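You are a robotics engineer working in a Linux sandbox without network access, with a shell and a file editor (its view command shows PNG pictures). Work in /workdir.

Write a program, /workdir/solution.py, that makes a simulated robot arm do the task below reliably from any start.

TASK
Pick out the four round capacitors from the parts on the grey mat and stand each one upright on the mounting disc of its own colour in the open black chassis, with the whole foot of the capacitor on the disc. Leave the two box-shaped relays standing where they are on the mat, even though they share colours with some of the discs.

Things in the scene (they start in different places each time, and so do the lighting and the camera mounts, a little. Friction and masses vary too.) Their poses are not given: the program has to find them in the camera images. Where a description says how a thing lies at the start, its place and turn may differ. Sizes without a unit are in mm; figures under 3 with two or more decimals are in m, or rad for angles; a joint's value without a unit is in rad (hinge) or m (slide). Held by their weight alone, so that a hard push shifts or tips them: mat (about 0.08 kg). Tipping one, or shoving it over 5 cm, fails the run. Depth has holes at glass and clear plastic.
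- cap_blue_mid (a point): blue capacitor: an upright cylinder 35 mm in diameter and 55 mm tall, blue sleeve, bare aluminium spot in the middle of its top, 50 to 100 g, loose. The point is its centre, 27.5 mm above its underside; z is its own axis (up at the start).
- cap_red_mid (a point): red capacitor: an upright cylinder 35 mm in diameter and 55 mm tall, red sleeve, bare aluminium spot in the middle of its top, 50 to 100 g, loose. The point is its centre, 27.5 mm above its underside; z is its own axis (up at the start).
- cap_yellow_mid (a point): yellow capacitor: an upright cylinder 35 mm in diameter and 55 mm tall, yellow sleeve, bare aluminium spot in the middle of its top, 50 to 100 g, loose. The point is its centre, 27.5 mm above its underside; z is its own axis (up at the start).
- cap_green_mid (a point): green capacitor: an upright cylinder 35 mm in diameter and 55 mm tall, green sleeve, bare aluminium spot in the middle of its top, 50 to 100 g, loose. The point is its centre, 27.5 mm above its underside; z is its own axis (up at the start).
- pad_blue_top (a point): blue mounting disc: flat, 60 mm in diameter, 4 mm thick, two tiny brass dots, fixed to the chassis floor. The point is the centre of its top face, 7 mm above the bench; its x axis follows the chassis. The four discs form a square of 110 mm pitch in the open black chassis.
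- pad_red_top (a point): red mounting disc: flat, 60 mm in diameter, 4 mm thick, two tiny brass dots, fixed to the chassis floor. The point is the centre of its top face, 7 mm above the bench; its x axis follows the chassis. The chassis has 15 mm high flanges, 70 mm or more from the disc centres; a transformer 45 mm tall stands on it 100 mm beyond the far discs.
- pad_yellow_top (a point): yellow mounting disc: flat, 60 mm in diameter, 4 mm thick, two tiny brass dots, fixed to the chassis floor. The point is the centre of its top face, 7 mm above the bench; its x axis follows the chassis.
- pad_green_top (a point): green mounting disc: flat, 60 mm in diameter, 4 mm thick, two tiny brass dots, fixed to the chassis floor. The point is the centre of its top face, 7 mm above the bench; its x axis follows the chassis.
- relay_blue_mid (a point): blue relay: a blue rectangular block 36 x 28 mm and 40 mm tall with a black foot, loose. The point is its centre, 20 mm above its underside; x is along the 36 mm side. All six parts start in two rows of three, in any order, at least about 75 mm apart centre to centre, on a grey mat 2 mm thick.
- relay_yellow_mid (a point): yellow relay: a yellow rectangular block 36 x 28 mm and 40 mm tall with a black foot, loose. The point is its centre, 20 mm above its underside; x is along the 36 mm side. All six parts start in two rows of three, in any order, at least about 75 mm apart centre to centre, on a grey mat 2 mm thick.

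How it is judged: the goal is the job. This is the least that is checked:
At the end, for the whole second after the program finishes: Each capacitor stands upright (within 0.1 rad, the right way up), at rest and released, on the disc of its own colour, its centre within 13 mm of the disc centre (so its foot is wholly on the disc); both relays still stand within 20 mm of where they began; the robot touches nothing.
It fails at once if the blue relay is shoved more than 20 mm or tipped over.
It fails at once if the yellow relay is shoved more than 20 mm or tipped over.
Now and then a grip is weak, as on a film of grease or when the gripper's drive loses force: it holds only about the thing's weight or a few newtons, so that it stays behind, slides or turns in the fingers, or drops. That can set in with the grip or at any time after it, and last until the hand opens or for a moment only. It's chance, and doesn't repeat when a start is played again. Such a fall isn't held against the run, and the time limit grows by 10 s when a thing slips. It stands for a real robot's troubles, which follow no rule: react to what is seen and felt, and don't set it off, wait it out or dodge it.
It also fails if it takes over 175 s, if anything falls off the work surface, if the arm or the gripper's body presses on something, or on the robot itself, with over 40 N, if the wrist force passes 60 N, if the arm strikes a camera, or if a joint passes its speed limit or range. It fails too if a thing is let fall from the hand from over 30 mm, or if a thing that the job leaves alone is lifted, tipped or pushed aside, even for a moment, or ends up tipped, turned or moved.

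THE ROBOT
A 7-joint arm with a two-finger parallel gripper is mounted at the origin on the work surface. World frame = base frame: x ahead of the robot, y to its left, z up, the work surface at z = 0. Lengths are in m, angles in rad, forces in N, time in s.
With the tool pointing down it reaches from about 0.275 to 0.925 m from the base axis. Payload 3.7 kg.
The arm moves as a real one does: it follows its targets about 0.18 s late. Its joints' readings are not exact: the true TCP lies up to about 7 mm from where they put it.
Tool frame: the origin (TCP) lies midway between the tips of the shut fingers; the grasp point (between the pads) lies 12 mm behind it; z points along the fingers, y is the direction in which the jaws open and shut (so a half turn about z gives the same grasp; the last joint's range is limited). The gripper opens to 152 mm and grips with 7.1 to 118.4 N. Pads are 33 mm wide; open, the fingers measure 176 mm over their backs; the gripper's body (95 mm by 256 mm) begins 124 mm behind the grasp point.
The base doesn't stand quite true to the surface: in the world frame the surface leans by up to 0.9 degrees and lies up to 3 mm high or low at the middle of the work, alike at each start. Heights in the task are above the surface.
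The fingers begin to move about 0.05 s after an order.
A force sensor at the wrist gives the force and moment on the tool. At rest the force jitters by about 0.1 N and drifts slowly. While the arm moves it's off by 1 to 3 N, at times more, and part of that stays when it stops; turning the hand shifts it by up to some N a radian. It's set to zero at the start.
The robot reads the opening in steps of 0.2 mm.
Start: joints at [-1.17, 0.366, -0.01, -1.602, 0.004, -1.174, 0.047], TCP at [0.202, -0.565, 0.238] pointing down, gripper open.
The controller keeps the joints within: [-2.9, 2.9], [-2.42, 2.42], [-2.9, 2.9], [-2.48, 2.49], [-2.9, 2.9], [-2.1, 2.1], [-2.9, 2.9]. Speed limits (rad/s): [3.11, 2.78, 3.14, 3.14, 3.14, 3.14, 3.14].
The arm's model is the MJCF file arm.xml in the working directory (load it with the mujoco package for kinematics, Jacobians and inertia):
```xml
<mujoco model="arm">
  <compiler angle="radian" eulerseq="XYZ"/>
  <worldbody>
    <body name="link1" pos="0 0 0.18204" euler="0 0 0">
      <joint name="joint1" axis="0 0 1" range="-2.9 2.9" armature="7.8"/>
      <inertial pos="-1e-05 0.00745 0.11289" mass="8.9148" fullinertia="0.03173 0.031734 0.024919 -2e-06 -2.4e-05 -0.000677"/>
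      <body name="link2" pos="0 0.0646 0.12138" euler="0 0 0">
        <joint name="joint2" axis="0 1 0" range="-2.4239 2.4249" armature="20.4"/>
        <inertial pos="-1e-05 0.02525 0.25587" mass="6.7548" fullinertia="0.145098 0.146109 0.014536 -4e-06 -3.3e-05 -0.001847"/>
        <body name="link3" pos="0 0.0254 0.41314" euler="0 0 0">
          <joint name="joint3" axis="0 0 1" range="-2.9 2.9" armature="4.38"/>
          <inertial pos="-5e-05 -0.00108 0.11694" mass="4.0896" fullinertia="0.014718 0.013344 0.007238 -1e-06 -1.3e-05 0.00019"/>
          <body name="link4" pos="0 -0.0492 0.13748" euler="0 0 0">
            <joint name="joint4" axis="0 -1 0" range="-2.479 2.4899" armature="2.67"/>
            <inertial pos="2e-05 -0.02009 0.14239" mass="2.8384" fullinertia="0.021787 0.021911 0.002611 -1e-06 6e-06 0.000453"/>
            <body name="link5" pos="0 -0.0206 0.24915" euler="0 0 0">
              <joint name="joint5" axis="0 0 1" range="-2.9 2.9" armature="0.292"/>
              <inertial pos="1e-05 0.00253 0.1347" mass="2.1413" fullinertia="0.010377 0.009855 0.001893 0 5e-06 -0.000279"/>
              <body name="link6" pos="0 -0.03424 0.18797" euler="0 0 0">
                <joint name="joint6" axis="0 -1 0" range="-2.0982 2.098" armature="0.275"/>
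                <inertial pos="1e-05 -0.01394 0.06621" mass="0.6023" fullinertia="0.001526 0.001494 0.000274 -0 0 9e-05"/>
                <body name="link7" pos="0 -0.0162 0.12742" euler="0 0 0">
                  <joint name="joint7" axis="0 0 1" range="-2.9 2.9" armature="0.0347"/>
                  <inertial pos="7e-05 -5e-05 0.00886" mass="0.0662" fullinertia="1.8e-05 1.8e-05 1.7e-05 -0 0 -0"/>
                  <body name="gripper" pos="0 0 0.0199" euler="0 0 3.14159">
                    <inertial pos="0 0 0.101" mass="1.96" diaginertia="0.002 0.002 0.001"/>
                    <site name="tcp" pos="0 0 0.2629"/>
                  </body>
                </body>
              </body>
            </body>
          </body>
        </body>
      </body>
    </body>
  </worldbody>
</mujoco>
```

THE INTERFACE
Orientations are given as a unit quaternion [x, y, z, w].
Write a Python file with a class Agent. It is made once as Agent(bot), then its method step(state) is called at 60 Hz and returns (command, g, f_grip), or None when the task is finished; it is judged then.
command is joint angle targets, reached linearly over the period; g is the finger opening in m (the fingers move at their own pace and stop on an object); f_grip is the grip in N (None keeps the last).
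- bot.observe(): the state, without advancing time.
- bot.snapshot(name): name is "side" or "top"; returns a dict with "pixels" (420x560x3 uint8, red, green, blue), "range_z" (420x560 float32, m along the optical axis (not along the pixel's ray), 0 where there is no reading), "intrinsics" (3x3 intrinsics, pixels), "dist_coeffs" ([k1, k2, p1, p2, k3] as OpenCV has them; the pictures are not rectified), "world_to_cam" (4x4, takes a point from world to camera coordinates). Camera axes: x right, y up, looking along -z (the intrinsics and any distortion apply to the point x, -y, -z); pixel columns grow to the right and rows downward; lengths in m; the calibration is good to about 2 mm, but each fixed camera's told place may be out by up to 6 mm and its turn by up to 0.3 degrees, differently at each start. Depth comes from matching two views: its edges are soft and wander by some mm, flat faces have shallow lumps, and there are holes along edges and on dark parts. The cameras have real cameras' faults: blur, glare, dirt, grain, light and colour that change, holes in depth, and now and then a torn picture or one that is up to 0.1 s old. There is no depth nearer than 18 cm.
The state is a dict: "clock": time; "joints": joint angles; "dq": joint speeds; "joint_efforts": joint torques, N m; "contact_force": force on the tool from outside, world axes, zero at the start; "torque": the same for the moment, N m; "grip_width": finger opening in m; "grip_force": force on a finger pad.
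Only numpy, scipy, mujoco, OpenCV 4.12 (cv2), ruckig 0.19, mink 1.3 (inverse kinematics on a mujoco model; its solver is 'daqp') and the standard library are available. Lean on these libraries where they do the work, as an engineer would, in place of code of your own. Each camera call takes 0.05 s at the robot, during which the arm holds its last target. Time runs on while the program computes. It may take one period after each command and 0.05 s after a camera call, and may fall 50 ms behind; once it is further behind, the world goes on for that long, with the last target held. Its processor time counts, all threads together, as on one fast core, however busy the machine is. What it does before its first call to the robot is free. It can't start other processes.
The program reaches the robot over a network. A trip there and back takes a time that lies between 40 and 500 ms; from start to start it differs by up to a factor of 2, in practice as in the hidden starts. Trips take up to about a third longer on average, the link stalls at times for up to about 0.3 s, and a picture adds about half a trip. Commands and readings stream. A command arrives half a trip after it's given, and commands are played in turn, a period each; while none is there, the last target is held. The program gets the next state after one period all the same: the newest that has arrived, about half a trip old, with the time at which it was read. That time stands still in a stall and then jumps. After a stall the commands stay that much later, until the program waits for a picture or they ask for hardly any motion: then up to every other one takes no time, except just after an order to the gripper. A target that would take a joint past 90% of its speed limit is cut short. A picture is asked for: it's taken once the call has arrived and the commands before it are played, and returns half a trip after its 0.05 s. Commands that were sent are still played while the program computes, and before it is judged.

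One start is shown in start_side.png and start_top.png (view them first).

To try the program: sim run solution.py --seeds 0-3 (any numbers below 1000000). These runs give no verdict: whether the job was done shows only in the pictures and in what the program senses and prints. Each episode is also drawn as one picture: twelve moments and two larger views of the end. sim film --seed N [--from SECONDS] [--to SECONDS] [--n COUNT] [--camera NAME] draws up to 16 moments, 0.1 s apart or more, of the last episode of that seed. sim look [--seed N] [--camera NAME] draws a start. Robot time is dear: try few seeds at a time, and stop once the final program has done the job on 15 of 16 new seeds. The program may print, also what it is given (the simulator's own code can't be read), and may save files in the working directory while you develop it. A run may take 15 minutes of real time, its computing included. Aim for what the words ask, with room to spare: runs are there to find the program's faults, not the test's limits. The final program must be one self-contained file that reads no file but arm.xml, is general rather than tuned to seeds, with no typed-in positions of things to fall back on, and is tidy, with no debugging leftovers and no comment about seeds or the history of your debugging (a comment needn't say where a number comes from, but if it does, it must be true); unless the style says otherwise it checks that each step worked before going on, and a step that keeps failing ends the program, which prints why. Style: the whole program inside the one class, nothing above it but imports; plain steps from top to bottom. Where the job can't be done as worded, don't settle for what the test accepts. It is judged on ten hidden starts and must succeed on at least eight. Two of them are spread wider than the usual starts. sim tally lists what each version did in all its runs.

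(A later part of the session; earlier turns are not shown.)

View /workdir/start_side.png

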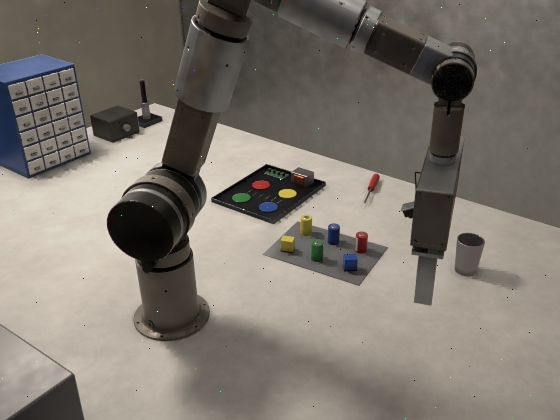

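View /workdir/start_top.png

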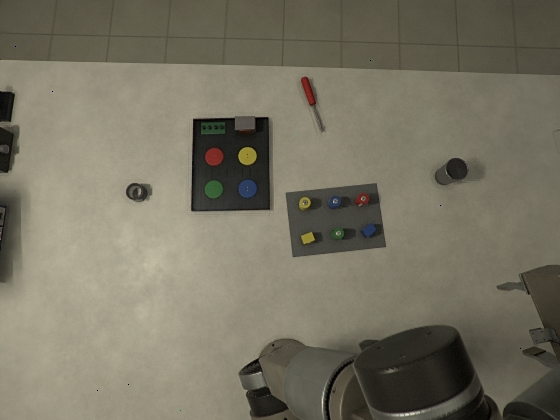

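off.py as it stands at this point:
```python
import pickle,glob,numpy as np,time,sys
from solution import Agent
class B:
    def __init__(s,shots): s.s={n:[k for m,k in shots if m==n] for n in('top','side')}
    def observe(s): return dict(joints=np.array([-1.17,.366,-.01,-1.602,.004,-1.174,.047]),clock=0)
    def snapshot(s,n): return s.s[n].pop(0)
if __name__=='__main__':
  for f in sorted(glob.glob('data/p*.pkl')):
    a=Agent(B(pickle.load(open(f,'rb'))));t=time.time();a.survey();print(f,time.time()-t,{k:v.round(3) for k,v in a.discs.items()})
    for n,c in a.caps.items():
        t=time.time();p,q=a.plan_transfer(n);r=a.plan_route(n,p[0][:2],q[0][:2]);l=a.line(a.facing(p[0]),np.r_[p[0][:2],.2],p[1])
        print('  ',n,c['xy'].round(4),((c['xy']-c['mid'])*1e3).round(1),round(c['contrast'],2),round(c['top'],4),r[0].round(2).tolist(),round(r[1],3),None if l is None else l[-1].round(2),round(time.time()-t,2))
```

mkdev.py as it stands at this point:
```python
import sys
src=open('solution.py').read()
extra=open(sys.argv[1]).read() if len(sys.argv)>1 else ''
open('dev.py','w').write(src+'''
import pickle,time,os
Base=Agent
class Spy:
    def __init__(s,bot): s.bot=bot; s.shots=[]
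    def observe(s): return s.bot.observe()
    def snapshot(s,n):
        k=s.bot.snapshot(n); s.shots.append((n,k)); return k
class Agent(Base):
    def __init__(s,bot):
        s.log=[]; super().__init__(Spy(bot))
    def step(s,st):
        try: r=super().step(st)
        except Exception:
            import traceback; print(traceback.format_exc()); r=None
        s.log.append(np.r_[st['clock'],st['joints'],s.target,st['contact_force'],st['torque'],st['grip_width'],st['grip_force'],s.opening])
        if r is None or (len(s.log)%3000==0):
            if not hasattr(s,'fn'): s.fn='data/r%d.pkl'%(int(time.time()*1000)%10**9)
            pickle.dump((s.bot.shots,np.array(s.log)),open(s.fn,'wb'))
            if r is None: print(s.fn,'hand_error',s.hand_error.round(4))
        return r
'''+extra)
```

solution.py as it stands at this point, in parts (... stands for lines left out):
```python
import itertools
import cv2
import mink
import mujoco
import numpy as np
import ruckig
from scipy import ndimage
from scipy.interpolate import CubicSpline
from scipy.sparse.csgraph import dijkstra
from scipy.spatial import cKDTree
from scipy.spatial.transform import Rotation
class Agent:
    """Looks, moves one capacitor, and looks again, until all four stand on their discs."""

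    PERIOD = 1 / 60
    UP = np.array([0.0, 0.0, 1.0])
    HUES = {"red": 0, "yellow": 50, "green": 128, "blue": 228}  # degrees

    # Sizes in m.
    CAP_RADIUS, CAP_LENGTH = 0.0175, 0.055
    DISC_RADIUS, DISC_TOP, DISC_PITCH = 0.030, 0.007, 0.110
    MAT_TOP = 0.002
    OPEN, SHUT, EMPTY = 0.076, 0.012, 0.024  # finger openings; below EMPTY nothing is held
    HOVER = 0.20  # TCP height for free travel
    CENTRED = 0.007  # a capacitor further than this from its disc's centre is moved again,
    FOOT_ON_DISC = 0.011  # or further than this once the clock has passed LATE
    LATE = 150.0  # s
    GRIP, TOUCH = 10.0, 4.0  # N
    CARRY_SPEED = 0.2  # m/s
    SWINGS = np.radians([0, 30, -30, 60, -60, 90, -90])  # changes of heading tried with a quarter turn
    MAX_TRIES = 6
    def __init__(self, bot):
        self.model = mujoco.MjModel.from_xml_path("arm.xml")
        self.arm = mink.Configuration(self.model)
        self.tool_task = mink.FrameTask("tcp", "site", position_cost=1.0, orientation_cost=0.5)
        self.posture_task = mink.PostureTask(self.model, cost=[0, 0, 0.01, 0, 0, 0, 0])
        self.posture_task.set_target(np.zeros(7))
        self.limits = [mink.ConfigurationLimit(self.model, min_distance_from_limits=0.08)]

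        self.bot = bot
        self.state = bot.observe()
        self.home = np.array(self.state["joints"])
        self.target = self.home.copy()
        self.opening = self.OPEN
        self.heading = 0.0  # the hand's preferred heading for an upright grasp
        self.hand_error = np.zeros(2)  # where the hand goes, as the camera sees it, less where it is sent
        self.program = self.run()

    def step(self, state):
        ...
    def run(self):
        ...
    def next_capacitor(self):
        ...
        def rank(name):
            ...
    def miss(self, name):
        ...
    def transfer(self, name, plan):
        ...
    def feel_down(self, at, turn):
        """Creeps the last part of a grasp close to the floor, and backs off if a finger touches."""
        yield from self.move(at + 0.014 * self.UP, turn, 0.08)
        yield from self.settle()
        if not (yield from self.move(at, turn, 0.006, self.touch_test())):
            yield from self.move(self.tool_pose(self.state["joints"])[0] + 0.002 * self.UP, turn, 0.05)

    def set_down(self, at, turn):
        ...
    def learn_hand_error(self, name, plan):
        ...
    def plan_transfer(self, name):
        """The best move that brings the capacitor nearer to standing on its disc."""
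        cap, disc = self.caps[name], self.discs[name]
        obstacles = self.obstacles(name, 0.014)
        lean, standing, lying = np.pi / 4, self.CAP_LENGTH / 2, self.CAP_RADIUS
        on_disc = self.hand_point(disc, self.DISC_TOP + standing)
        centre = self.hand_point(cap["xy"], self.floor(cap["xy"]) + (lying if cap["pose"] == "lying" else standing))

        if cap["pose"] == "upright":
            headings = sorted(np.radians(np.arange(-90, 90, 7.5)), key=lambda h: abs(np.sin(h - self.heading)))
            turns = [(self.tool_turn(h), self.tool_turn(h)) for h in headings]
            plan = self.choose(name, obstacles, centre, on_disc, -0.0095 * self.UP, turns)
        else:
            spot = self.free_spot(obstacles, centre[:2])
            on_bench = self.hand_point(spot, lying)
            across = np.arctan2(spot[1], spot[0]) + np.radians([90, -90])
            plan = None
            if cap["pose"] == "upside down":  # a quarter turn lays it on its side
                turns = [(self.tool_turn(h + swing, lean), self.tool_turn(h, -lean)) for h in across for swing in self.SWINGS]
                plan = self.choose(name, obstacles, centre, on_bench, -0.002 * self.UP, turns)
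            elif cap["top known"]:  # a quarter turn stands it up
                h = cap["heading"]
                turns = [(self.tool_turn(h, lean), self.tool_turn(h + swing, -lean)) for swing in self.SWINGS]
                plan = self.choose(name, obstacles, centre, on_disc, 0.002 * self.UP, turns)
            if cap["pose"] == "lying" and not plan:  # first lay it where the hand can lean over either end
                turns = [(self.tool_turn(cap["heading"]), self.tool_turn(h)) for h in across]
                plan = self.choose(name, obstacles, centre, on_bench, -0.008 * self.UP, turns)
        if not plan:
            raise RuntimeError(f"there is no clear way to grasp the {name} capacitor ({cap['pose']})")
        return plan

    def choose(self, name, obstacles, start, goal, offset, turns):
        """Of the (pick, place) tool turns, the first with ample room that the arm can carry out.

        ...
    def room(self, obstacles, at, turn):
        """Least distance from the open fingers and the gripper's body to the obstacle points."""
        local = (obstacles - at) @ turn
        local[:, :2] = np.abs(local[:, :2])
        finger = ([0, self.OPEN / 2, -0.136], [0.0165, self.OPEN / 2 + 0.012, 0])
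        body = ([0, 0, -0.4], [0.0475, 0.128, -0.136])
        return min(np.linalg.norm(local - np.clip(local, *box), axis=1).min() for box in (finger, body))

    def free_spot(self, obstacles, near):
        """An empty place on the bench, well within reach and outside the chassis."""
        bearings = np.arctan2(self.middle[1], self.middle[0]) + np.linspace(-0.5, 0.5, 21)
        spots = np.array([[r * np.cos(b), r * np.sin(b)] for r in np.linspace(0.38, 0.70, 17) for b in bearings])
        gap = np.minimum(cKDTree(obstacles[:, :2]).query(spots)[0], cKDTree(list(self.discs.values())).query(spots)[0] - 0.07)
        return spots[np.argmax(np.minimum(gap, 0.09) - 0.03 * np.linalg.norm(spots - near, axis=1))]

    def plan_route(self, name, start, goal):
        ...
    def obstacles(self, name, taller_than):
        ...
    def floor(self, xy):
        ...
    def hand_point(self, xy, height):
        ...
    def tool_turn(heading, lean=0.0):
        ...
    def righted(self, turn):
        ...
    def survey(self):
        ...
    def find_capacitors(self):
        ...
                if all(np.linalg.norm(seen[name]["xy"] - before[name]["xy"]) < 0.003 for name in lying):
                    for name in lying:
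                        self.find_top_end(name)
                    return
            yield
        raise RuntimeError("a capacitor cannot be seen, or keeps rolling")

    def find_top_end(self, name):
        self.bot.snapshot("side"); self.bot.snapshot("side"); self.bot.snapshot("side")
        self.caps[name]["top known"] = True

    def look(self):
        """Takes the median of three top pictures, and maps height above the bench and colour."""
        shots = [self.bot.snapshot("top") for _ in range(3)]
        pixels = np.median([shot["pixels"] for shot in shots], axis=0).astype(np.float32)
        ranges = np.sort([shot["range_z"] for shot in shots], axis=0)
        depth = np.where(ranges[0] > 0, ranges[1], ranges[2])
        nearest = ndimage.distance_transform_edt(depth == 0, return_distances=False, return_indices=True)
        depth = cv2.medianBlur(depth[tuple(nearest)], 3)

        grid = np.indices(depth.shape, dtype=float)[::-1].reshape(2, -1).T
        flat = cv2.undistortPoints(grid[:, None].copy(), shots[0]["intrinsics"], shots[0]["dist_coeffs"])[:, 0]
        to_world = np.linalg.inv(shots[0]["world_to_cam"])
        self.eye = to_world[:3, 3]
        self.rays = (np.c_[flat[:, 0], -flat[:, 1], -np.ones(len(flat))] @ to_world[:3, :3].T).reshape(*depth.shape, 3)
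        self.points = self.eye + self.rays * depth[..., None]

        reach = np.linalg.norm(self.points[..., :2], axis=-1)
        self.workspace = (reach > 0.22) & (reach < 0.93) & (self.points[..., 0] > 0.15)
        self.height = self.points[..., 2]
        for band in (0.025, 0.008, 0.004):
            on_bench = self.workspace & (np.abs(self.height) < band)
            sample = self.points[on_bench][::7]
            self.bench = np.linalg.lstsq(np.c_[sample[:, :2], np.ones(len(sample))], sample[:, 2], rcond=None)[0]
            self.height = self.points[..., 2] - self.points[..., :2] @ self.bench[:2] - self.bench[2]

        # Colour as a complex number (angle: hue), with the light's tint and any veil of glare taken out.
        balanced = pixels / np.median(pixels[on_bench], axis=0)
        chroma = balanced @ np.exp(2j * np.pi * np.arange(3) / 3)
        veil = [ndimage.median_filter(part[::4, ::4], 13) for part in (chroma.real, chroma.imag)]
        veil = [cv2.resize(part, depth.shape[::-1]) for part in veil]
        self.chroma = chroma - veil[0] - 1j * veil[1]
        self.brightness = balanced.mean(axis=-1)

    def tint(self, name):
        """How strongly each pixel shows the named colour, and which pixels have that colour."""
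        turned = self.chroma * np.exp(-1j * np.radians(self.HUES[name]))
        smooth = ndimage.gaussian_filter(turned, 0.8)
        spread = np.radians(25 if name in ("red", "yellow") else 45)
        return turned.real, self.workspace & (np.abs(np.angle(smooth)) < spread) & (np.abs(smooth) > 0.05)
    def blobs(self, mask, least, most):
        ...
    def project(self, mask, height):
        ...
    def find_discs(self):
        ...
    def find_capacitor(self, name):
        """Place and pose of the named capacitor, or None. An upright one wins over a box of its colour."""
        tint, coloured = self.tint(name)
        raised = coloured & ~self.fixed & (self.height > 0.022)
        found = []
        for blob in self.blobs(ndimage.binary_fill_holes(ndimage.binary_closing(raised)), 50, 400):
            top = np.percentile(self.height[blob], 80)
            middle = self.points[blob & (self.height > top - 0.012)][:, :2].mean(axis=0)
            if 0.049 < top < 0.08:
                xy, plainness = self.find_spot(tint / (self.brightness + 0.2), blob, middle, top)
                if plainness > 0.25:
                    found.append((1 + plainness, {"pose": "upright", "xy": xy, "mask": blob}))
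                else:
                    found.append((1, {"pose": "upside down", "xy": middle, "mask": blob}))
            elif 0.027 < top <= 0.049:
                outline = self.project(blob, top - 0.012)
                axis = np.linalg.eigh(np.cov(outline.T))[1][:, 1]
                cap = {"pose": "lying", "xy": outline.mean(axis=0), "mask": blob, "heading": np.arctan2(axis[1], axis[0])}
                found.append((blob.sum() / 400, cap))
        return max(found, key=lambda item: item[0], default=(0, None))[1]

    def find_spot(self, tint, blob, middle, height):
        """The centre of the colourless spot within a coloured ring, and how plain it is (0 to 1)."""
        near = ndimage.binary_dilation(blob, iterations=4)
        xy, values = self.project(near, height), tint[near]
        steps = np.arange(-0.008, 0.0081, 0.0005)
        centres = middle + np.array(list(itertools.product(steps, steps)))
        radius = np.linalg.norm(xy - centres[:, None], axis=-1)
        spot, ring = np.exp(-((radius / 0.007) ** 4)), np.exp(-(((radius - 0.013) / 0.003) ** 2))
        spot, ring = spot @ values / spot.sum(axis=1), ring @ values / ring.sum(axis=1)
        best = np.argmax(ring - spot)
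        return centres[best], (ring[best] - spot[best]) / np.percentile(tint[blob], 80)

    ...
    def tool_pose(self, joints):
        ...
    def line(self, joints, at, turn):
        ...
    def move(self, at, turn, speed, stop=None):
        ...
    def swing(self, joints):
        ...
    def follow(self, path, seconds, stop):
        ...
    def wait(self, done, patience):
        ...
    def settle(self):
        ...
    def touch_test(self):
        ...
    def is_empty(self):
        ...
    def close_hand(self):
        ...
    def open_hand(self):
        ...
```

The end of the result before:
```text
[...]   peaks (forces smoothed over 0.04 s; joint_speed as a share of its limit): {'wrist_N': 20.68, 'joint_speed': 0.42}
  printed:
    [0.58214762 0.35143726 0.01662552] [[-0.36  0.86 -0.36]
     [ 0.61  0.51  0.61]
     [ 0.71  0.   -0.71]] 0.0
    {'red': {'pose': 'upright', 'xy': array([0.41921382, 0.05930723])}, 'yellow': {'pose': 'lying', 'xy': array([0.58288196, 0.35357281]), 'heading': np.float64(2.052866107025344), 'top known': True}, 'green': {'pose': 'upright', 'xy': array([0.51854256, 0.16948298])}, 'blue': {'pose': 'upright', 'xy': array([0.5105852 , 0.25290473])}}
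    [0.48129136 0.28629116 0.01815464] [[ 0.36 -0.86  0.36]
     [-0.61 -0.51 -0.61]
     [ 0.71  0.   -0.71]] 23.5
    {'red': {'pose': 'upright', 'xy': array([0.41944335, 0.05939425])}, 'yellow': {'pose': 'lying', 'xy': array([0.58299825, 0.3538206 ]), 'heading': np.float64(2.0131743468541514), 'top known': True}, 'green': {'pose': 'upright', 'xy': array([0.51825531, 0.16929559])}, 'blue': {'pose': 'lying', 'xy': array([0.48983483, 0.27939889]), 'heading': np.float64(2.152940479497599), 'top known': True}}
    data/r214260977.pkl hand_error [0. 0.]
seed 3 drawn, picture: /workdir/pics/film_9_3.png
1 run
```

```bash
cd /workdir; python - <<'E'
import pickle,numpy as np,cv2
S=pickle.load(open('data/r214260977.pkl','rb'))[0]
t=[k for n,k in S if n=='top'][-1];s=[k for n,k in S if n=='side'][-1]
cv2.imwrite('a.png',np.hstack([cv2.resize(t['pixels'][130:250,140:260,::-1],None,fx=7,fy=7,interpolation=2),cv2.resize(s['pixels'][150:270,160:280,::-1],None,fx=7,fy=7,interpolation=2)]))
E
sim film --seed 3 --from 5 --to 21 --n 12
```

View /workdir/a.png

View /workdir/pics/film_9_3.png

```text
picture: /workdir/pics/part_0_3.png
```

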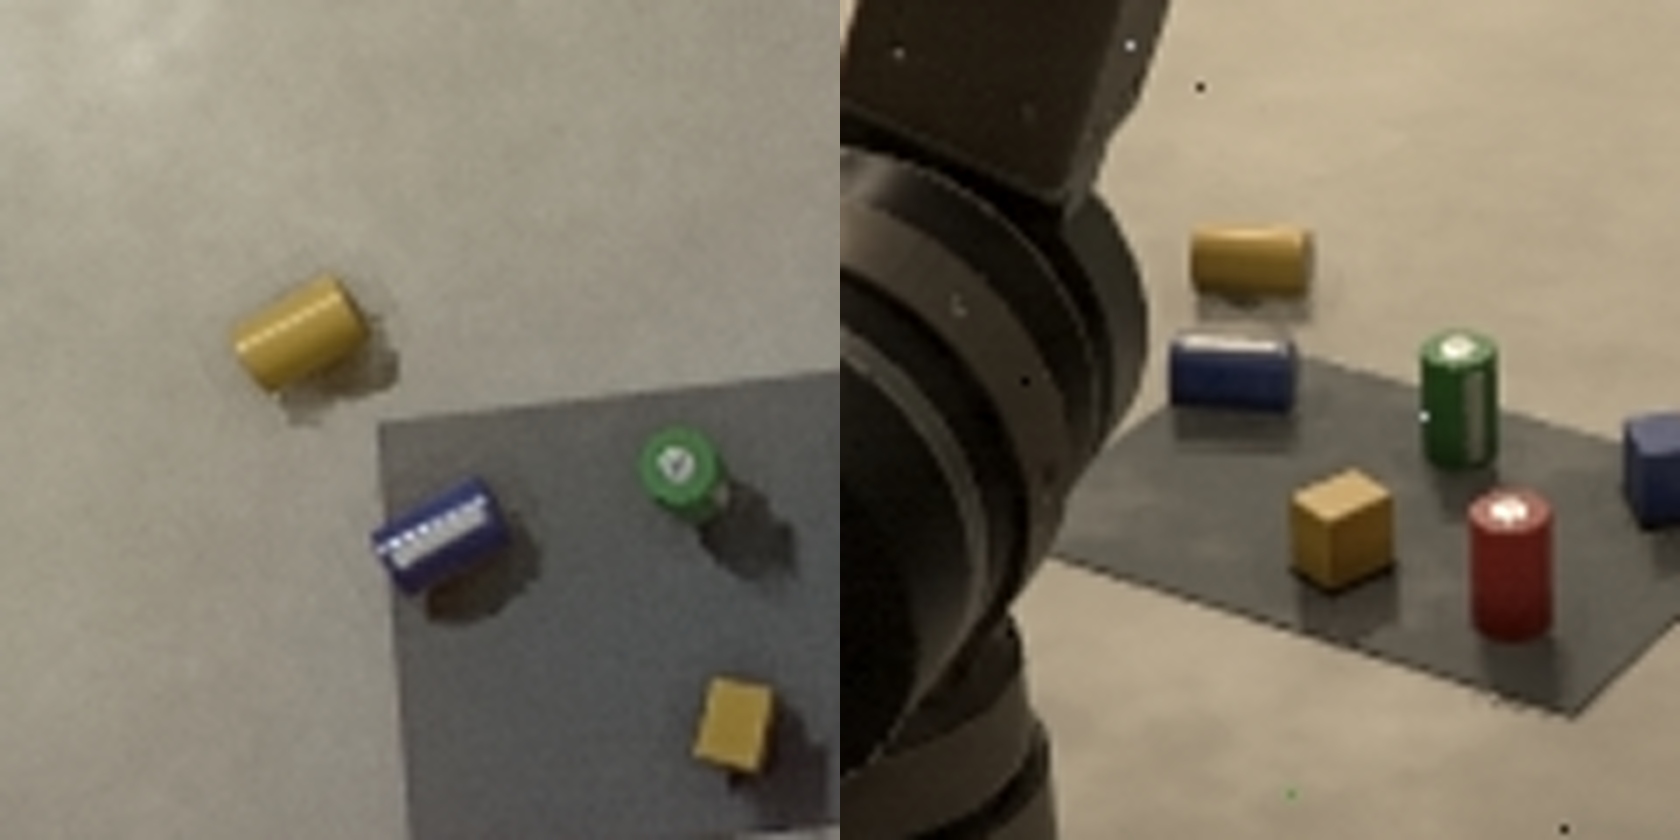

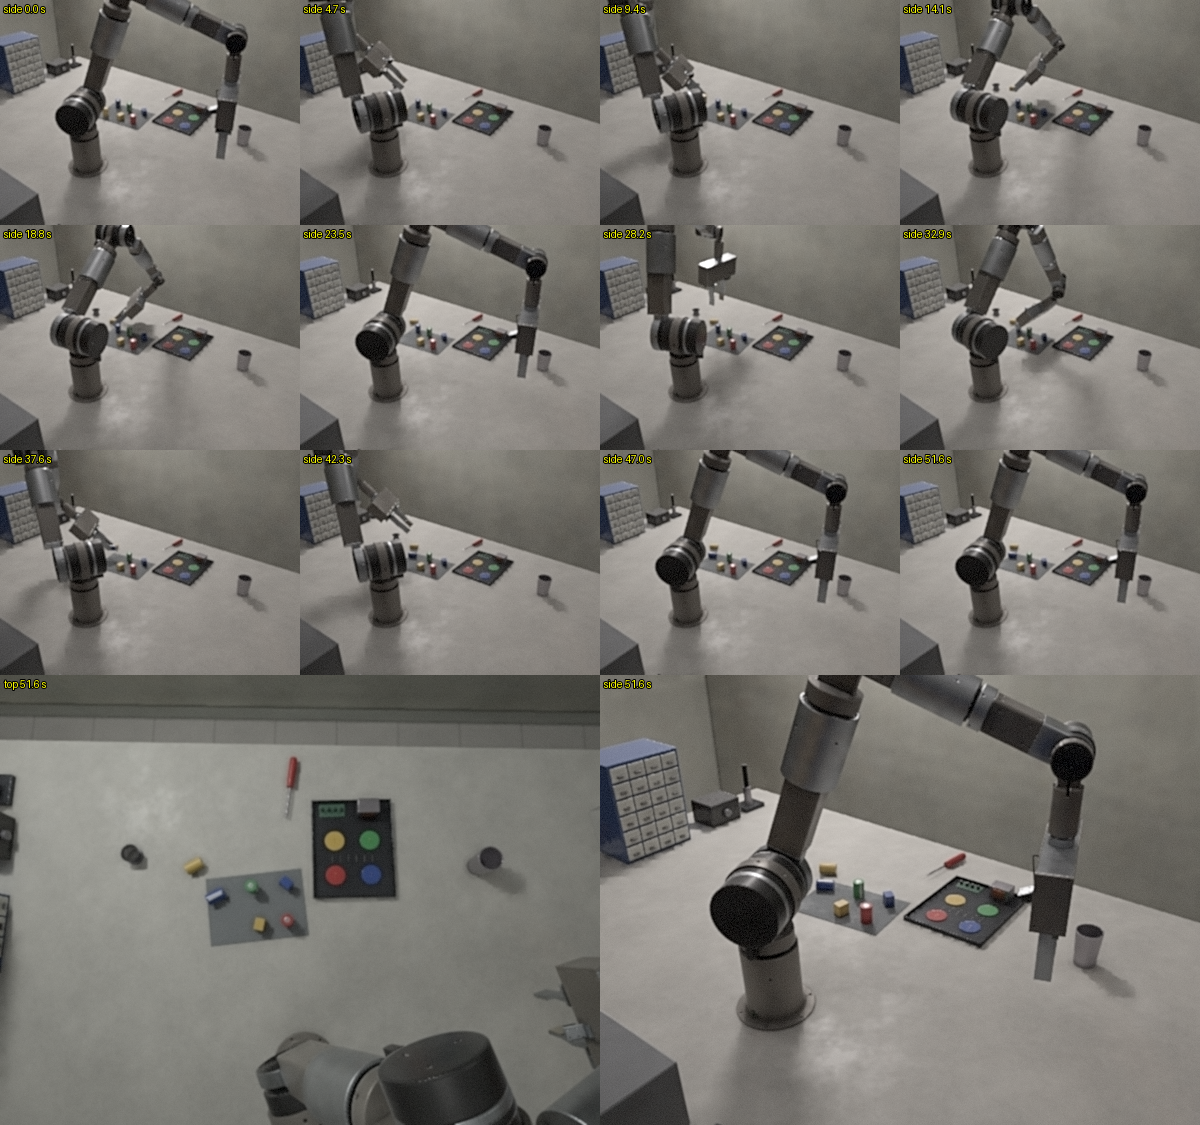

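```bash
cd /workdir; python - <<'E'
s=open('solution.py').read()
a=s.index("    def find_top_end(");b=s.index("    def look(")
s=s[:a]+'''    def find_top_end(self, name):
        """Turns a lying capacitor's heading towards its top, judging by the end that faces the side camera."""
        cap = self.caps[name]
        shots = [self.bot.snapshot("side") for _ in range(3)]
        pixels = np.median([shot["pixels"] for shot in shots], axis=0)
        tint = (self.colour_map(pixels, pixels[pixels.shape[0] // 2 :]) * np.exp(-1j * np.radians(self.HUES[name]))).real
        to_camera = np.diag([1, -1, -1]) @ shots[0]["world_to_cam"][:3]
        self.side_eye = np.linalg.inv(shots[0]["world_to_cam"])[:3, 3]

        centre = np.r_[cap["xy"], np.r_[cap["xy"], 1] @ self.bench + self.floor(cap["xy"]) + self.CAP_RADIUS]
        axis = np.array([np.cos(cap["heading"]), np.sin(cap["heading"]), 0])
        facing = axis @ (self.side_eye - centre) / np.linalg.norm(self.side_eye - centre)
        angles = np.linspace(0, 2 * np.pi, 24, endpoint=False)
        circle = np.outer(np.cos(angles), self.UP) + np.outer(np.sin(angles), np.cross(self.UP, axis))
        near_end = np.sign(facing) * self.CAP_LENGTH / 2 * axis

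        def sample(points, shift):
            seen = (centre + points) @ to_camera[:, :3].T + to_camera[:, 3]
            uv = cv2.projectPoints(seen, np.zeros(3), np.zeros(3), shots[0]["intrinsics"], shots[0]["dist_coeffs"])[0][:, 0]
            return ndimage.map_coordinates(tint, (uv + shift)[:, ::-1].T, order=1)

        # The two cameras disagree by some pixels: slide the capacitor's outline onto its colour first.
        sleeve = np.vstack([share * near_end + self.CAP_RADIUS * circle for share in (-1, -0.5, 0, 0.5, 1)])
        shift = max(itertools.product(np.arange(-6, 6.1, 0.5), repeat=2), key=lambda shift: sample(sleeve, shift).mean())
        spot, ring = sample(near_end + 0.003 * circle, shift).mean(), sample(near_end + 0.013 * circle, shift).mean()
        print("END", name, facing, shift, spot, ring, np.percentile(sample(0.8 * sleeve, shift), [10, 25, 50]), cap["heading"])
        cap["top known"] = False

    @staticmethod
    def colour_map(pixels, neutral):
        """Colour as a complex number (angle: hue), with the light's tint and any veil of glare taken out."""
        balanced = pixels / np.median(neutral.reshape(-1, 3), axis=0)
        chroma = balanced @ np.exp(2j * np.pi * np.arange(3) / 3)
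        veil = [ndimage.median_filter(part[::4, ::4], 13) for part in (chroma.real, chroma.imag)]
        veil = [cv2.resize(part, chroma.shape[::-1]) for part in veil]
        return (chroma - veil[0] - 1j * veil[1]) / (balanced.mean(axis=-1) + 0.2)

'''+s[b:]
open('solution.py','w').write(s)
E
cat > x1.py <<'E'
    def lay(s,name,h):
        cap=s.caps[name];ob=s.obstacles(name,.014)
        c=s.hand_point(cap['xy'],.0295);spot=s.free_spot(ob,np.array([.5,-.05]))
        turns=[(s.tool_turn(h+w,np.pi/4),s.tool_turn(h,-np.pi/4)) for w in s.SWINGS]
        plan=s.choose(name,ob,c,s.hand_point(spot,.0175),-.002*s.UP,turns)
        print('lay',name,'top heading',(h+2*np.pi)%(2*np.pi)-np.pi,spot,plan is not None)
        if plan:
            yield from s.transfer(name,plan)
            yield from s.swing(s.home)
            yield from s.find_capacitors()
    def run(s):
        s.survey()
        for name,h in zip(s.HUES,np.radians([60,-120,85,-95])):
            yield from s.lay(name,h)
E
python mkdev.py x1.py; sim run dev.py --seeds 4
```

```text
seed 4: stopped at 109.22 s: the program stopped with an error, or used up its computing time (109.22 s, 2.56 s of it while the program computed)
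  peaks (forces smoothed over 0.04 s; joint_speed as a share of its limit): {'wrist_N': 23.48, 'joint_speed': 0.42}
  printed:
    Traceback (most recent call last):
      File "/workdir/dev.py", line 560, in step
        pickle.dump((s.bot.shots,np.array(s.log)),open(s.fn,'wb'))
        ~~~~~~~~~~~^^^^^^^^^^^^^^^^^^^^^^^^^^^^^^^^^^^^^^^^^^^^^^^
    OSError: [Errno 27] File too large
    lay red top heading -2.0943951023931957 [ 0.4990353  -0.03104458] True
    END red -0.7449644114940558 (np.float64(-2.0), np.float64(-1.0)) 0.10458598721735513 0.7525532651903385 [0.38333981 0.70853795 0.8543523 ] 1.13535477360331
    lay yellow top heading 1.0471975511965983 [ 0.42496979 -0.11402051] True
    END red -0.6985765368013002 (np.float64(-2.0), np.float64(-1.5)) 0.15748304834909152 0.6383610684061648 [0.25075996 0.56996094 0.84224793] 1.2428631185001149
    END yellow -0.7713801240171709 (np.float64(0.5), np.float64(1.0)) 0.6221510113767359 0.42622406244652167 [0.14820636 0.41331079 0.533007  ] 0.981063484463299
    lay green top heading -1.658062789394613 [ 0.61880378 -0.03849528] True
    END red -0.7108684884711002 (np.float64(-2.0), np.float64(-1.5)) 0.13238742072187085 0.6585108561056308 [0.25649896 0.62920026 0.85048401] 1.2163095243538355
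    END yellow -0.778051358799704 (np.float64(0.5), np.float64(1.0)) 0.6596139275341922 0.43196094002708535 [0.17013218 0.41721856 0.54002872] 0.9566601066345601
    END green -0.54366782256535 (np.float64(-4.0), np.float64(-0.5)) 0.17827809804725914 0.2400256749194343 [0.16218182 0.23028364 0.37763455] 1.4853314026868036
    lay blue top heading 1.4835298641951802 [0.39971319 0.01514473] True
    END red -0.7526531747929625 (np.float64(-2.5), np.float64(-1.5)) 0.12418341857881894 0.6973095160847101 [0.40255036 0.67806556 0.84360261] 1.1144104931590073
    END yellow -0.7542519832313515 (np.float64(0.5), np.float64(1.0)) 0.6407847916210611 0.4224976812262833 [0.15627938 0.38954562 0.52862734] 1.0373666727164381
    END green -0.5420115447930912 (np.float64(-4.0), np.float64(-0.5)) 0.13905407991384494 0.2190504317750135 [0.14818552 0.22454174 0.3740883 ] 1.4876909868594712
    END blue -0.6386288129962789 (np.float64(-2.5), np.float64(-0.5)) 0.4431432994455455 0.34880604101426765 [0.17467203 0.28677274 0.48703909] 1.40776006426167
seed 4 drawn, picture: /workdir/pics/film_10_4.png
1 run
```

```bash
cd /workdir; ls -la data; python - <<'E'
s=open('mkdev.py').read()
s=s.replace("s.shots.append((n,k)); return k","s.shots.append((n,dict(k,range_z=(k['range_z']*1e4).clip(0,65000).astype('u2') if n=='top' else None))); del s.shots[3:-33]; return k")
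s=s.replace("if r is None or (len(s.log)%3000==0):","if r is None or (st['clock']>173 and not hasattr(s,'fn')):")
open('mkdev.py','w').write(s)
E
sim film --seed 4 --from 108 --to 109 --n 1 --camera side; sim film --seed 4 --from 108 --to 109 --n 1 --camera top
```

View /workdir/pics/film_10_4.png

```text
total 251656
drwxr-xr-x 2 agent agent     4096 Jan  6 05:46 .
drwxr-xr-x 4 agent agent     4096 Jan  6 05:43 ..
-rw-r--r-- 1 agent agent 13175020 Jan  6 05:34 p1799213676649.pkl
-rw-r--r-- 1 agent agent 13175020 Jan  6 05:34 p1799213677191.pkl
-rw-r--r-- 1 agent agent 13175020 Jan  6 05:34 p1799213677248.pkl
-rw-r--r-- 1 agent agent 13175020 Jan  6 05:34 p1799213678838.pkl
-rw-r--r-- 1 agent agent 13175020 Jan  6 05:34 p1799213684503.pkl
-rw-r--r-- 1 agent agent 13175020 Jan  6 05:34 p1799213684773.pkl
-rw-r--r-- 1 agent agent 30768450 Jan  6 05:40 r214015293.pkl
-rw-r--r-- 1 agent agent 35807292 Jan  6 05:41 r214015351.pkl
-rw-r--r-- 1 agent agent 44934797 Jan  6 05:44 r214260977.pkl
-rw-r--r-- 1 agent agent 67108864 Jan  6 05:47 r214373033.pkl
picture: /workdir/pics/part_1_4.png
picture: /workdir/pics/part_2_4.png
```

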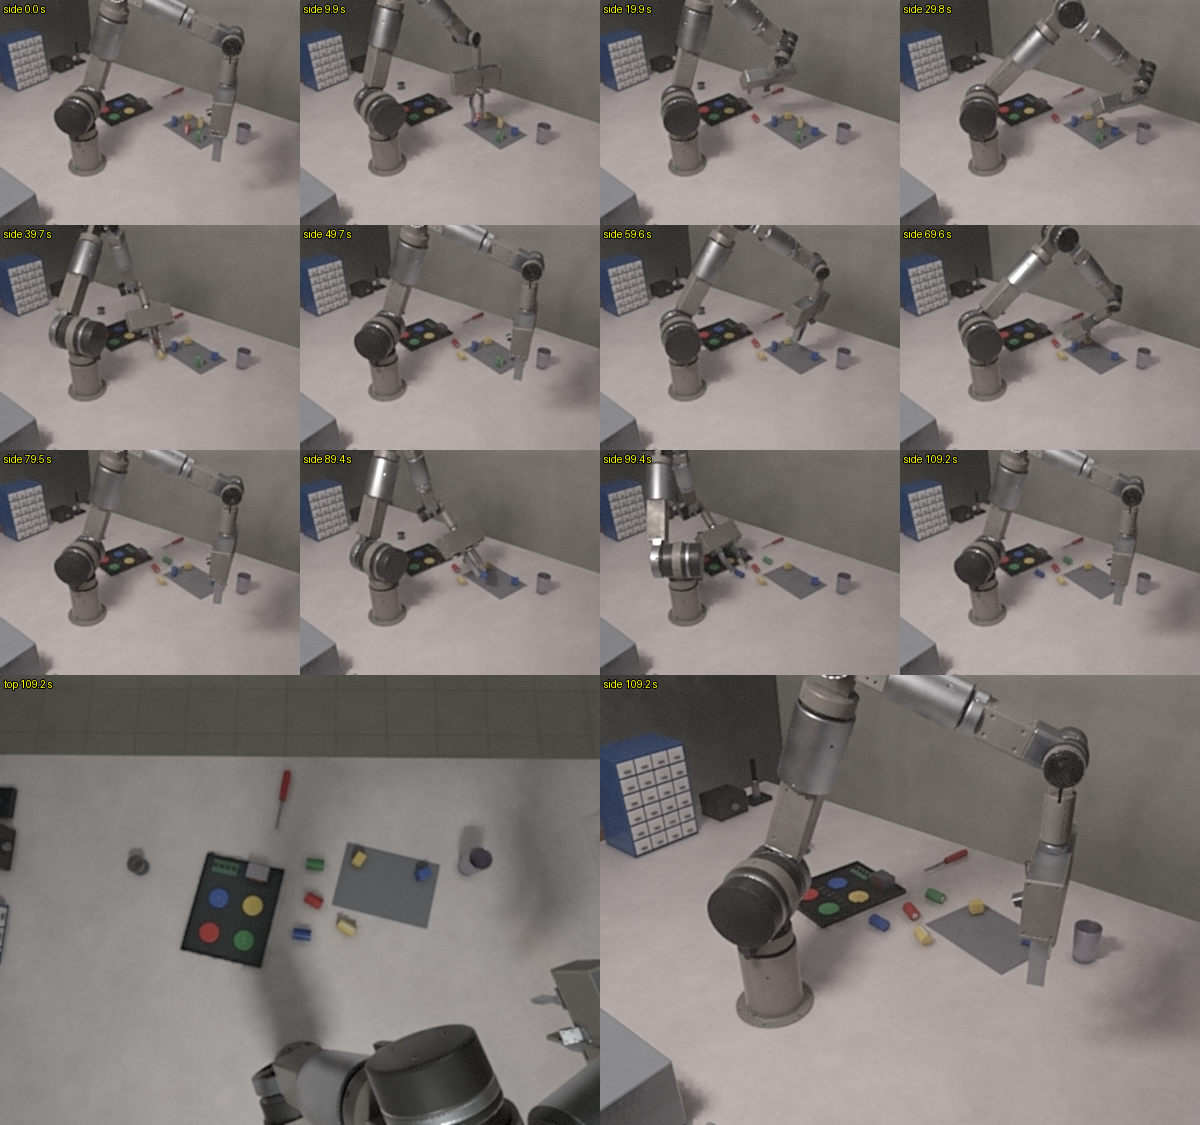

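```bash
cd /workdir; python - <<'E'
import pickle
u=pickle._Unpickler(open('data/r214373033.pkl','rb'))
try: u.load()
except Exception as e: print(repr(e))
S=[v for v in u.memo.values() if isinstance(v,tuple) and len(v)==2 and isinstance(v[0],str) and v[0] in('top','side') and isinstance(v[1],dict)]
print(''.join(n[0] for n,_ in S))
pickle.dump(S,open('data/lying4.pk','wb'))
import cv2,numpy as np
t=[k for n,k in S if n=='top'][-1];s=[k for n,k in S if n=='side'][-1]
cv2.imwrite('a.png',np.hstack([cv2.resize(t['pixels'][150:270,240:360,::-1],None,fx=7,fy=7,interpolation=2),cv2.resize(s['pixels'][160:280,230:350,::-1],None,fx=7,fy=7,interpolation=2)]))
E
rm data/r214373033.pkl
```

View /workdir/a.png

```text
EOFError()
tttttttttsssttttttssssssttttttssssssssst
```

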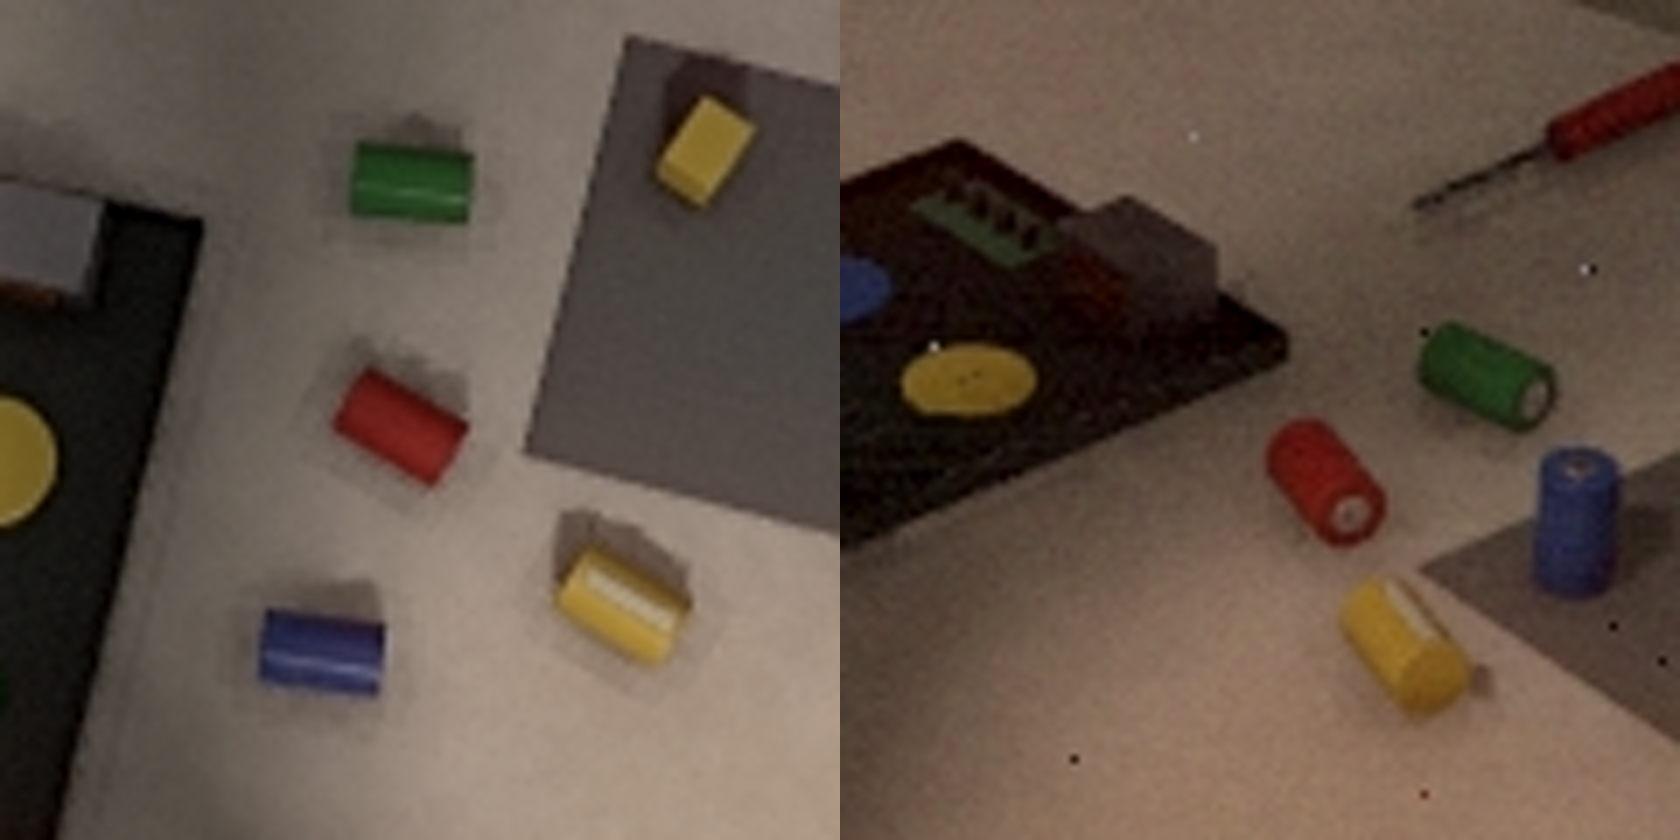

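```bash
cd /workdir; python - <<'E'
s=open('solution.py').read()
a=s.index("    def find_top_end(");b=s.index("    def look(")
s=s[:a]+'''    def find_top_end(self, name):
        """Points a lying capacitor's heading at its top, judging by the end that faces the side camera."""
        cap = self.caps[name]
        shots = [self.bot.snapshot("side") for _ in range(3)]
        pixels = np.median([shot["pixels"] for shot in shots], axis=0)
        chroma, brightness = self.colour_map(pixels, pixels[len(pixels) // 2 :])
        tint = (chroma * np.exp(-1j * np.radians(self.HUES[name]))).real / (brightness + 0.2)
        to_camera = np.diag([1, -1, -1]) @ shots[0]["world_to_cam"][:3]

        centre = np.r_[cap["xy"], np.r_[cap["xy"], 1] @ self.bench + self.floor(cap["xy"]) + self.CAP_RADIUS]
        sight = np.linalg.inv(shots[0]["world_to_cam"])[:3, 3] - centre
        self.side_bearing = np.arctan2(sight[1], sight[0])
        if np.cos(cap["heading"] - self.side_bearing) < 0:
            cap["heading"] += np.pi
        axis = np.array([np.cos(cap["heading"]), np.sin(cap["heading"]), 0])
        angles = np.linspace(0, 2 * np.pi, 24, endpoint=False)
        circle = np.outer(np.cos(angles), self.UP) + np.outer(np.sin(angles), np.cross(self.UP, axis))
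        end, rim = self.CAP_LENGTH / 2 * axis, self.CAP_RADIUS * circle

        def in_picture(points):
            seen = (centre + points) @ to_camera[:, :3].T + to_camera[:, 3]
            return cv2.projectPoints(seen, np.zeros(3), np.zeros(3), shots[0]["intrinsics"], shots[0]["dist_coeffs"])[0][:, 0]

        # Match a drawing of the capacitor, at four times the picture's scale, without the spot and with it.
        middle = in_picture(np.zeros((1, 3)))[0]
        patch = cv2.resize(cv2.getRectSubPix(tint.astype(np.float32), (45, 45), tuple(middle)), None, fx=4, fy=4)
        drawing, fits = np.zeros((129, 129), np.float32), []
        for points, value in ((np.vstack([rim + end, rim - end]), 1), (end + self.SPOT_RADIUS * circle, 0)):
            cv2.fillConvexPoly(drawing, cv2.convexHull((4 * (in_picture(points) - middle) + 64).round().astype(np.int32)), value)
            fits.append(cv2.matchTemplate(patch, ndimage.gaussian_filter(drawing, 4), cv2.TM_CCOEFF_NORMED).max())
        plain, spotted = fits

        facing = axis @ sight / np.linalg.norm(sight)
        if facing > 0.3 and max(fits) > 0.75 and abs(spotted - plain) > 0.005:
            top_is_near = spotted > plain
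        elif name in self.laid:
            top_is_near = np.cos(cap["heading"] - self.laid[name]) > 0
        else:
            top_is_near = None
        print("END", name, round(facing, 2), np.round(fits, 3), cap["heading"], top_is_near)
        cap["top known"] = top_is_near is not None
        if cap["top known"] and not top_is_near:
            cap["heading"] += np.pi

    @staticmethod
    def colour_map(pixels, neutral):
        """Colour as a complex number (angle: hue) free of the light's tint and of glare, and brightness."""
        balanced = pixels / np.median(neutral.reshape(-1, 3), axis=0)
        chroma = balanced @ np.exp(2j * np.pi * np.arange(3) / 3)
        veil = [ndimage.median_filter(part[::4, ::4], 13) for part in (chroma.real, chroma.imag)]
        veil = [cv2.resize(part, chroma.shape[::-1]) for part in veil]
        return chroma - veil[0] - 1j * veil[1], balanced.mean(axis=-1)

'''+s[b:]
a=s.index("\n        # Colour as a complex number");b=s.index("    def tint(")
s=s[:a]+"        self.chroma, self.brightness = self.colour_map(pixels, pixels[on_bench])\n\n"+s[b:]
s=s.replace("CAP_RADIUS, CAP_LENGTH = 0.0175, 0.055","CAP_RADIUS, CAP_LENGTH, SPOT_RADIUS = 0.0175, 0.055, 0.009")
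s=s.replace('''                outline = self.project(blob, top - 0.012)
                axis = np.linalg.eigh(np.cov(outline.T))[1][:, 1]
                cap = {"pose": "lying", "xy": outline.mean(axis=0), "mask": blob, "heading": np.arctan2(axis[1], axis[0])}
                found.append((blob.sum() / 400, cap))
''','''                xy, heading = self.find_axis(tint, blob, top + 0.002 - self.CAP_RADIUS)
                found.append((blob.sum() / 400, {"pose": "lying", "xy": xy, "mask": blob, "heading": heading}))
''')
s=s.replace('''    def find_spot(''','''    def find_axis(self, tint, blob, height):
        """The centre and the direction of the long side of a lying capacitor's outline."""
        sleeve = ndimage.binary_dilation(blob, iterations=2) & ~self.fixed & (self.height > 0.012)
        sleeve &= tint > 0.35 * np.percentile(tint[blob], 80)
        shape = cv2.moments(cv2.convexHull(1000 * self.project(sleeve, height).astype(np.float32)))
        xy = np.array([shape["m10"], shape["m01"]]) / shape["m00"] / 1000
        return xy, np.arctan2(2 * shape["mu11"], shape["mu20"] - shape["mu02"]) / 2

    def find_spot(''')
a=s.index("        else:\n            spot = self.free_spot");b=s.index("        if not plan:\n            raise")
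s=s[:a]+'''        else:
            plan = None
            if cap["pose"] == "lying" and cap["top known"]:  # a quarter turn stands it up
                turns = [(self.tool_turn(cap["heading"], lean), self.tool_turn(cap["heading"] + swing, -lean)) for swing in self.SWINGS]
                plan = self.choose(name, obstacles, centre, on_disc, 0.0 * self.UP, turns)
            if not plan:  # lay it down where the hand can lean over either end and the side camera sees one
                spot = self.free_spot(obstacles)
                across = np.arctan2(spot[1], spot[0]) + np.radians([70, -110])
                if cap["pose"] == "lying":
                    turns, offset = [(self.tool_turn(cap["heading"]), self.tool_turn(h)) for h in across], -0.009
                else:
                    turns, offset = [(self.tool_turn(h + swing, lean), self.tool_turn(h, -lean)) for swing in self.SWINGS for h in across], -0.002
                plan = self.choose(name, obstacles, centre, self.hand_point(spot, lying), offset * self.UP, turns)
                if plan:
                    top = -self.UP if cap["pose"] == "upside down" else self.tool_turn(cap["heading"])[:, 0]
                    top = plan["place"][1] @ plan["pick"][1].T @ top
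                    self.laid[name] = np.arctan2(top[1], top[0])
'''+s[b:]
s=s.replace("def free_spot(self, obstacles, near):","def free_spot(self, obstacles):").replace("spots - near","spots - self.middle")
s=s.replace("        self.side_bearing = np.arctan2(sight[1], sight[0])\n        if np.cos(cap[\"heading\"] - self.side_bearing) < 0:","        if np.cos(cap[\"heading\"] - np.arctan2(sight[1], sight[0])) < 0:")
s=s.replace("        self.program = ","        self.laid = {}  # heading of the top end of each capacitor that the hand has laid on its side\n        self.program = ")
s=s.replace("at + 0.014 * self.UP, turn, 0.08","at + 0.011 * self.UP, turn, 0.08").replace("turn, 0.006, self.touch_test()","turn, 0.004, self.touch_test()")
open('solution.py','w').write(s)
E
cat > off2.py <<'E'
import pickle,numpy as np
from off import B,Agent
for f in('data/lying4.pk','data/r214260977.pkl'):
    S=pickle.load(open(f,'rb'));S=S[0] if f.endswith('pkl') else S
    b=B(S);a=Agent(b);a.survey()
    try:
        while 1:
            a.state={'clock':0};list(a.find_capacitors());print({n:(c['pose'],c['xy'].round(3)) for n,c in a.caps.items() if c['pose']!='upright'})
    except IndexError: pass
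E
python off2.py
```

```text
END red 0.75 [0.927 0.97 ] 4.263874813892185 True
{'red': ('lying', array([ 0.504, -0.026]))}
END red 0.75 [0.92  0.964] 4.259469040417386 True
END yellow 0.76 [0.917 0.836] 4.1743235697619365 False
{'red': ('lying', array([ 0.503, -0.026])), 'yellow': ('lying', array([ 0.424, -0.126]))}
END red 0.76 [0.92  0.966] 4.225007920146986 True
END yellow 0.77 [0.914 0.827] 4.121088508345964 False
END green 0.58 [0.898 0.934] 4.571215263043172 True
{'red': ('lying', array([ 0.504, -0.026])), 'yellow': ('lying', array([ 0.423, -0.126])), 'green': ('lying', array([ 0.619, -0.03 ]))}
END yellow 0.25 [0.843 0.847] -1.1033638523100238 None
{'yellow': ('lying', array([0.583, 0.354]))}
END yellow 0.26 [0.866 0.872] -1.1126754485059764 None
END blue 0.19 [0.688 0.691] -1.0246606158165363 None
{'yellow': ('lying', array([0.584, 0.354])), 'blue': ('lying', array([0.492, 0.283]))}
```

```bash
cd /workdir; sed -i 's/abs(spotted - plain) > 0.005/abs(spotted - plain) > 0.01/' solution.py; cat > x1.py <<'E'
    def do(s,name,plan):
        ok=yield from s.transfer(name,plan)
        yield from s.swing(s.home)
        yield from s.find_capacitors()
        print(round(s.state['clock'],1),name,ok,{k:v for k,v in s.caps[name].items() if k!='mask'},round(s.miss(name)*1e3,1))
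        if ok: s.learn_hand_error(name,plan)
    def lay(s,name,h):
        cap=s.caps[name];ob=s.obstacles(name,.014)
        c=s.hand_point(cap['xy'],.0295);spot=s.free_spot(ob)
        turns=[(s.tool_turn(h+w,np.pi/4),s.tool_turn(h,-np.pi/4)) for w in s.SWINGS]
        plan=s.choose(name,ob,c,s.hand_point(spot,.0175),-.002*s.UP,turns)
        print('lay',name,'top heading',(h+np.pi)%(2*np.pi),spot,plan is not None)
        if plan: yield from s.do(name,plan)
    def fix(s,name):
        while not(s.caps[name]['pose']=='upright' and s.miss(name)<.007):
            yield from s.do(name,s.plan_transfer(name))
    def run(s):
        s.survey()
        case=int(s.discs['red'][0]*1e3)%1+[np.allclose(s.discs['red'],p,atol=.01) for p in ([.565,-.085],[.515,-.14],[.488,.342],[.59,.319],[.404,.295],[.563,-.009])].index(True)
        if case in (0,3):
            yield from s.lay('green',np.radians(125)); yield from s.fix('green')
            yield from s.lay('blue',np.radians(-100)); yield from s.fix('blue')
        elif case in (1,4):
            yield from s.lay('yellow',np.radians(80)); s.caps['yellow']['heading']+=np.pi; yield from s.fix('yellow')
        else:
            yield from s.lay('red',np.radians(175)); yield from s.fix('red')
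            yield from s.lay('blue',np.radians(60)); yield from s.fix('blue')
E
python mkdev.py x1.py; sim run dev.py --seeds 0-2
```

```text
seed 0: ran (84.84 s, 1.32 s of it while the program computed)
  peaks (forces smoothed over 0.04 s; joint_speed as a share of its limit): {'wrist_N': 19.75, 'joint_speed': 0.42}
  printed:
    lay red top heading 6.19591884457987 [0.45589894 0.0612875 ] True
    END red 0.51 [0.972 0.947] 2.913952490149621 False
    24.0 red True {'pose': 'lying', 'xy': array([0.46124411, 0.06395971]), 'heading': np.float64(6.055545143739414), 'top known': True} 279.8
    51.5 red True {'pose': 'upright', 'xy': array([0.5053698 , 0.34488673])} 17.1
    65.8 red True {'pose': 'upright', 'xy': array([0.48904821, 0.34591462])} 3.5
    lay blue top heading 4.1887902047863905 [0.45589894 0.0612875 ] True
    Stopped at 83.3 s: the arm cannot reach [0.457 0.06  0.007]
    data/r214571429.pkl hand_error [0.     0.0034]
seed 1: ran (133.66 s, 2.66 s of it while the program computed)
  peaks (forces smoothed over 0.04 s; joint_speed as a share of its limit): {'wrist_N': 24.53, 'joint_speed': 0.42}
  printed:
    lay yellow top heading 4.537856055185257 [0.63679489 0.17347123] True
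    END yellow 0.66 [0.75  0.748] 4.5515817620202785 None
    20.4 yellow True {'pose': 'lying', 'xy': array([0.63698422, 0.19181228]), 'heading': np.float64(4.5515817620202785), 'top known': False} 204.9
    END yellow 0.61 [0.697 0.694] 4.639820280565589 False
    40.3 yellow True {'pose': 'lying', 'xy': array([0.62959475, 0.19828991]), 'heading': np.float64(7.781412934155382), 'top known': True} 210.0
    62.4 yellow True {'pose': 'upside down', 'xy': array([0.59843435, 0.01061293])} 19.9
    END yellow 0.58 [0.797 0.771] 4.692967737563049 False
    82.0 yellow True {'pose': 'lying', 'xy': array([0.60626032, 0.21787954]), 'heading': np.float64(7.834560391152842), 'top known': True} 227.3
    104.3 yellow True {'pose': 'upright', 'xy': array([0.59898616, 0.00709537])} 16.5
    117.1 yellow True {'pose': 'upright', 'xy': array([ 0.59610516, -0.00229009])} 7.2
    131.2 yellow True {'pose': 'upright', 'xy': array([ 0.59899969, -0.00754562])} 2.3
    data/r214629530.pkl hand_error [0.     0.0088]
seed 2: ran (91.18 s, 1.94 s of it while the program computed)
  peaks (forces smoothed over 0.04 s; joint_speed as a share of its limit): {'wrist_N': 21.71, 'joint_speed': 0.42}
  printed:
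    lay green top heading 5.323254218582705 [0.51724388 0.05346748] False
    20.4 green True {'pose': 'upright', 'xy': array([0.48438377, 0.33963697])} 3.0
    lay blue top heading 1.3962634015954636 [0.53713787 0.05552392] True
    END blue 0.67 [0.962 0.927] 4.469406029929965 False
    45.0 blue True {'pose': 'lying', 'xy': array([0.54505893, 0.05217182]), 'heading': np.float64(7.6109986835197585), 'top known': True} 162.1
    73.7 blue True {'pose': 'upright', 'xy': array([0.58166603, 0.22670158])} 19.7
    88.1 blue True {'pose': 'upright', 'xy': array([0.56684454, 0.21369852])} 1.5
    data/r214577218.pkl hand_error [ 0.0012 -0.0014]
seed 0 drawn, picture: /workdir/pics/film_13_0.png
seed 1 drawn, picture: /workdir/pics/film_13_1.png
seed 2 drawn, picture: /workdir/pics/film_13_2.png
3 run
```

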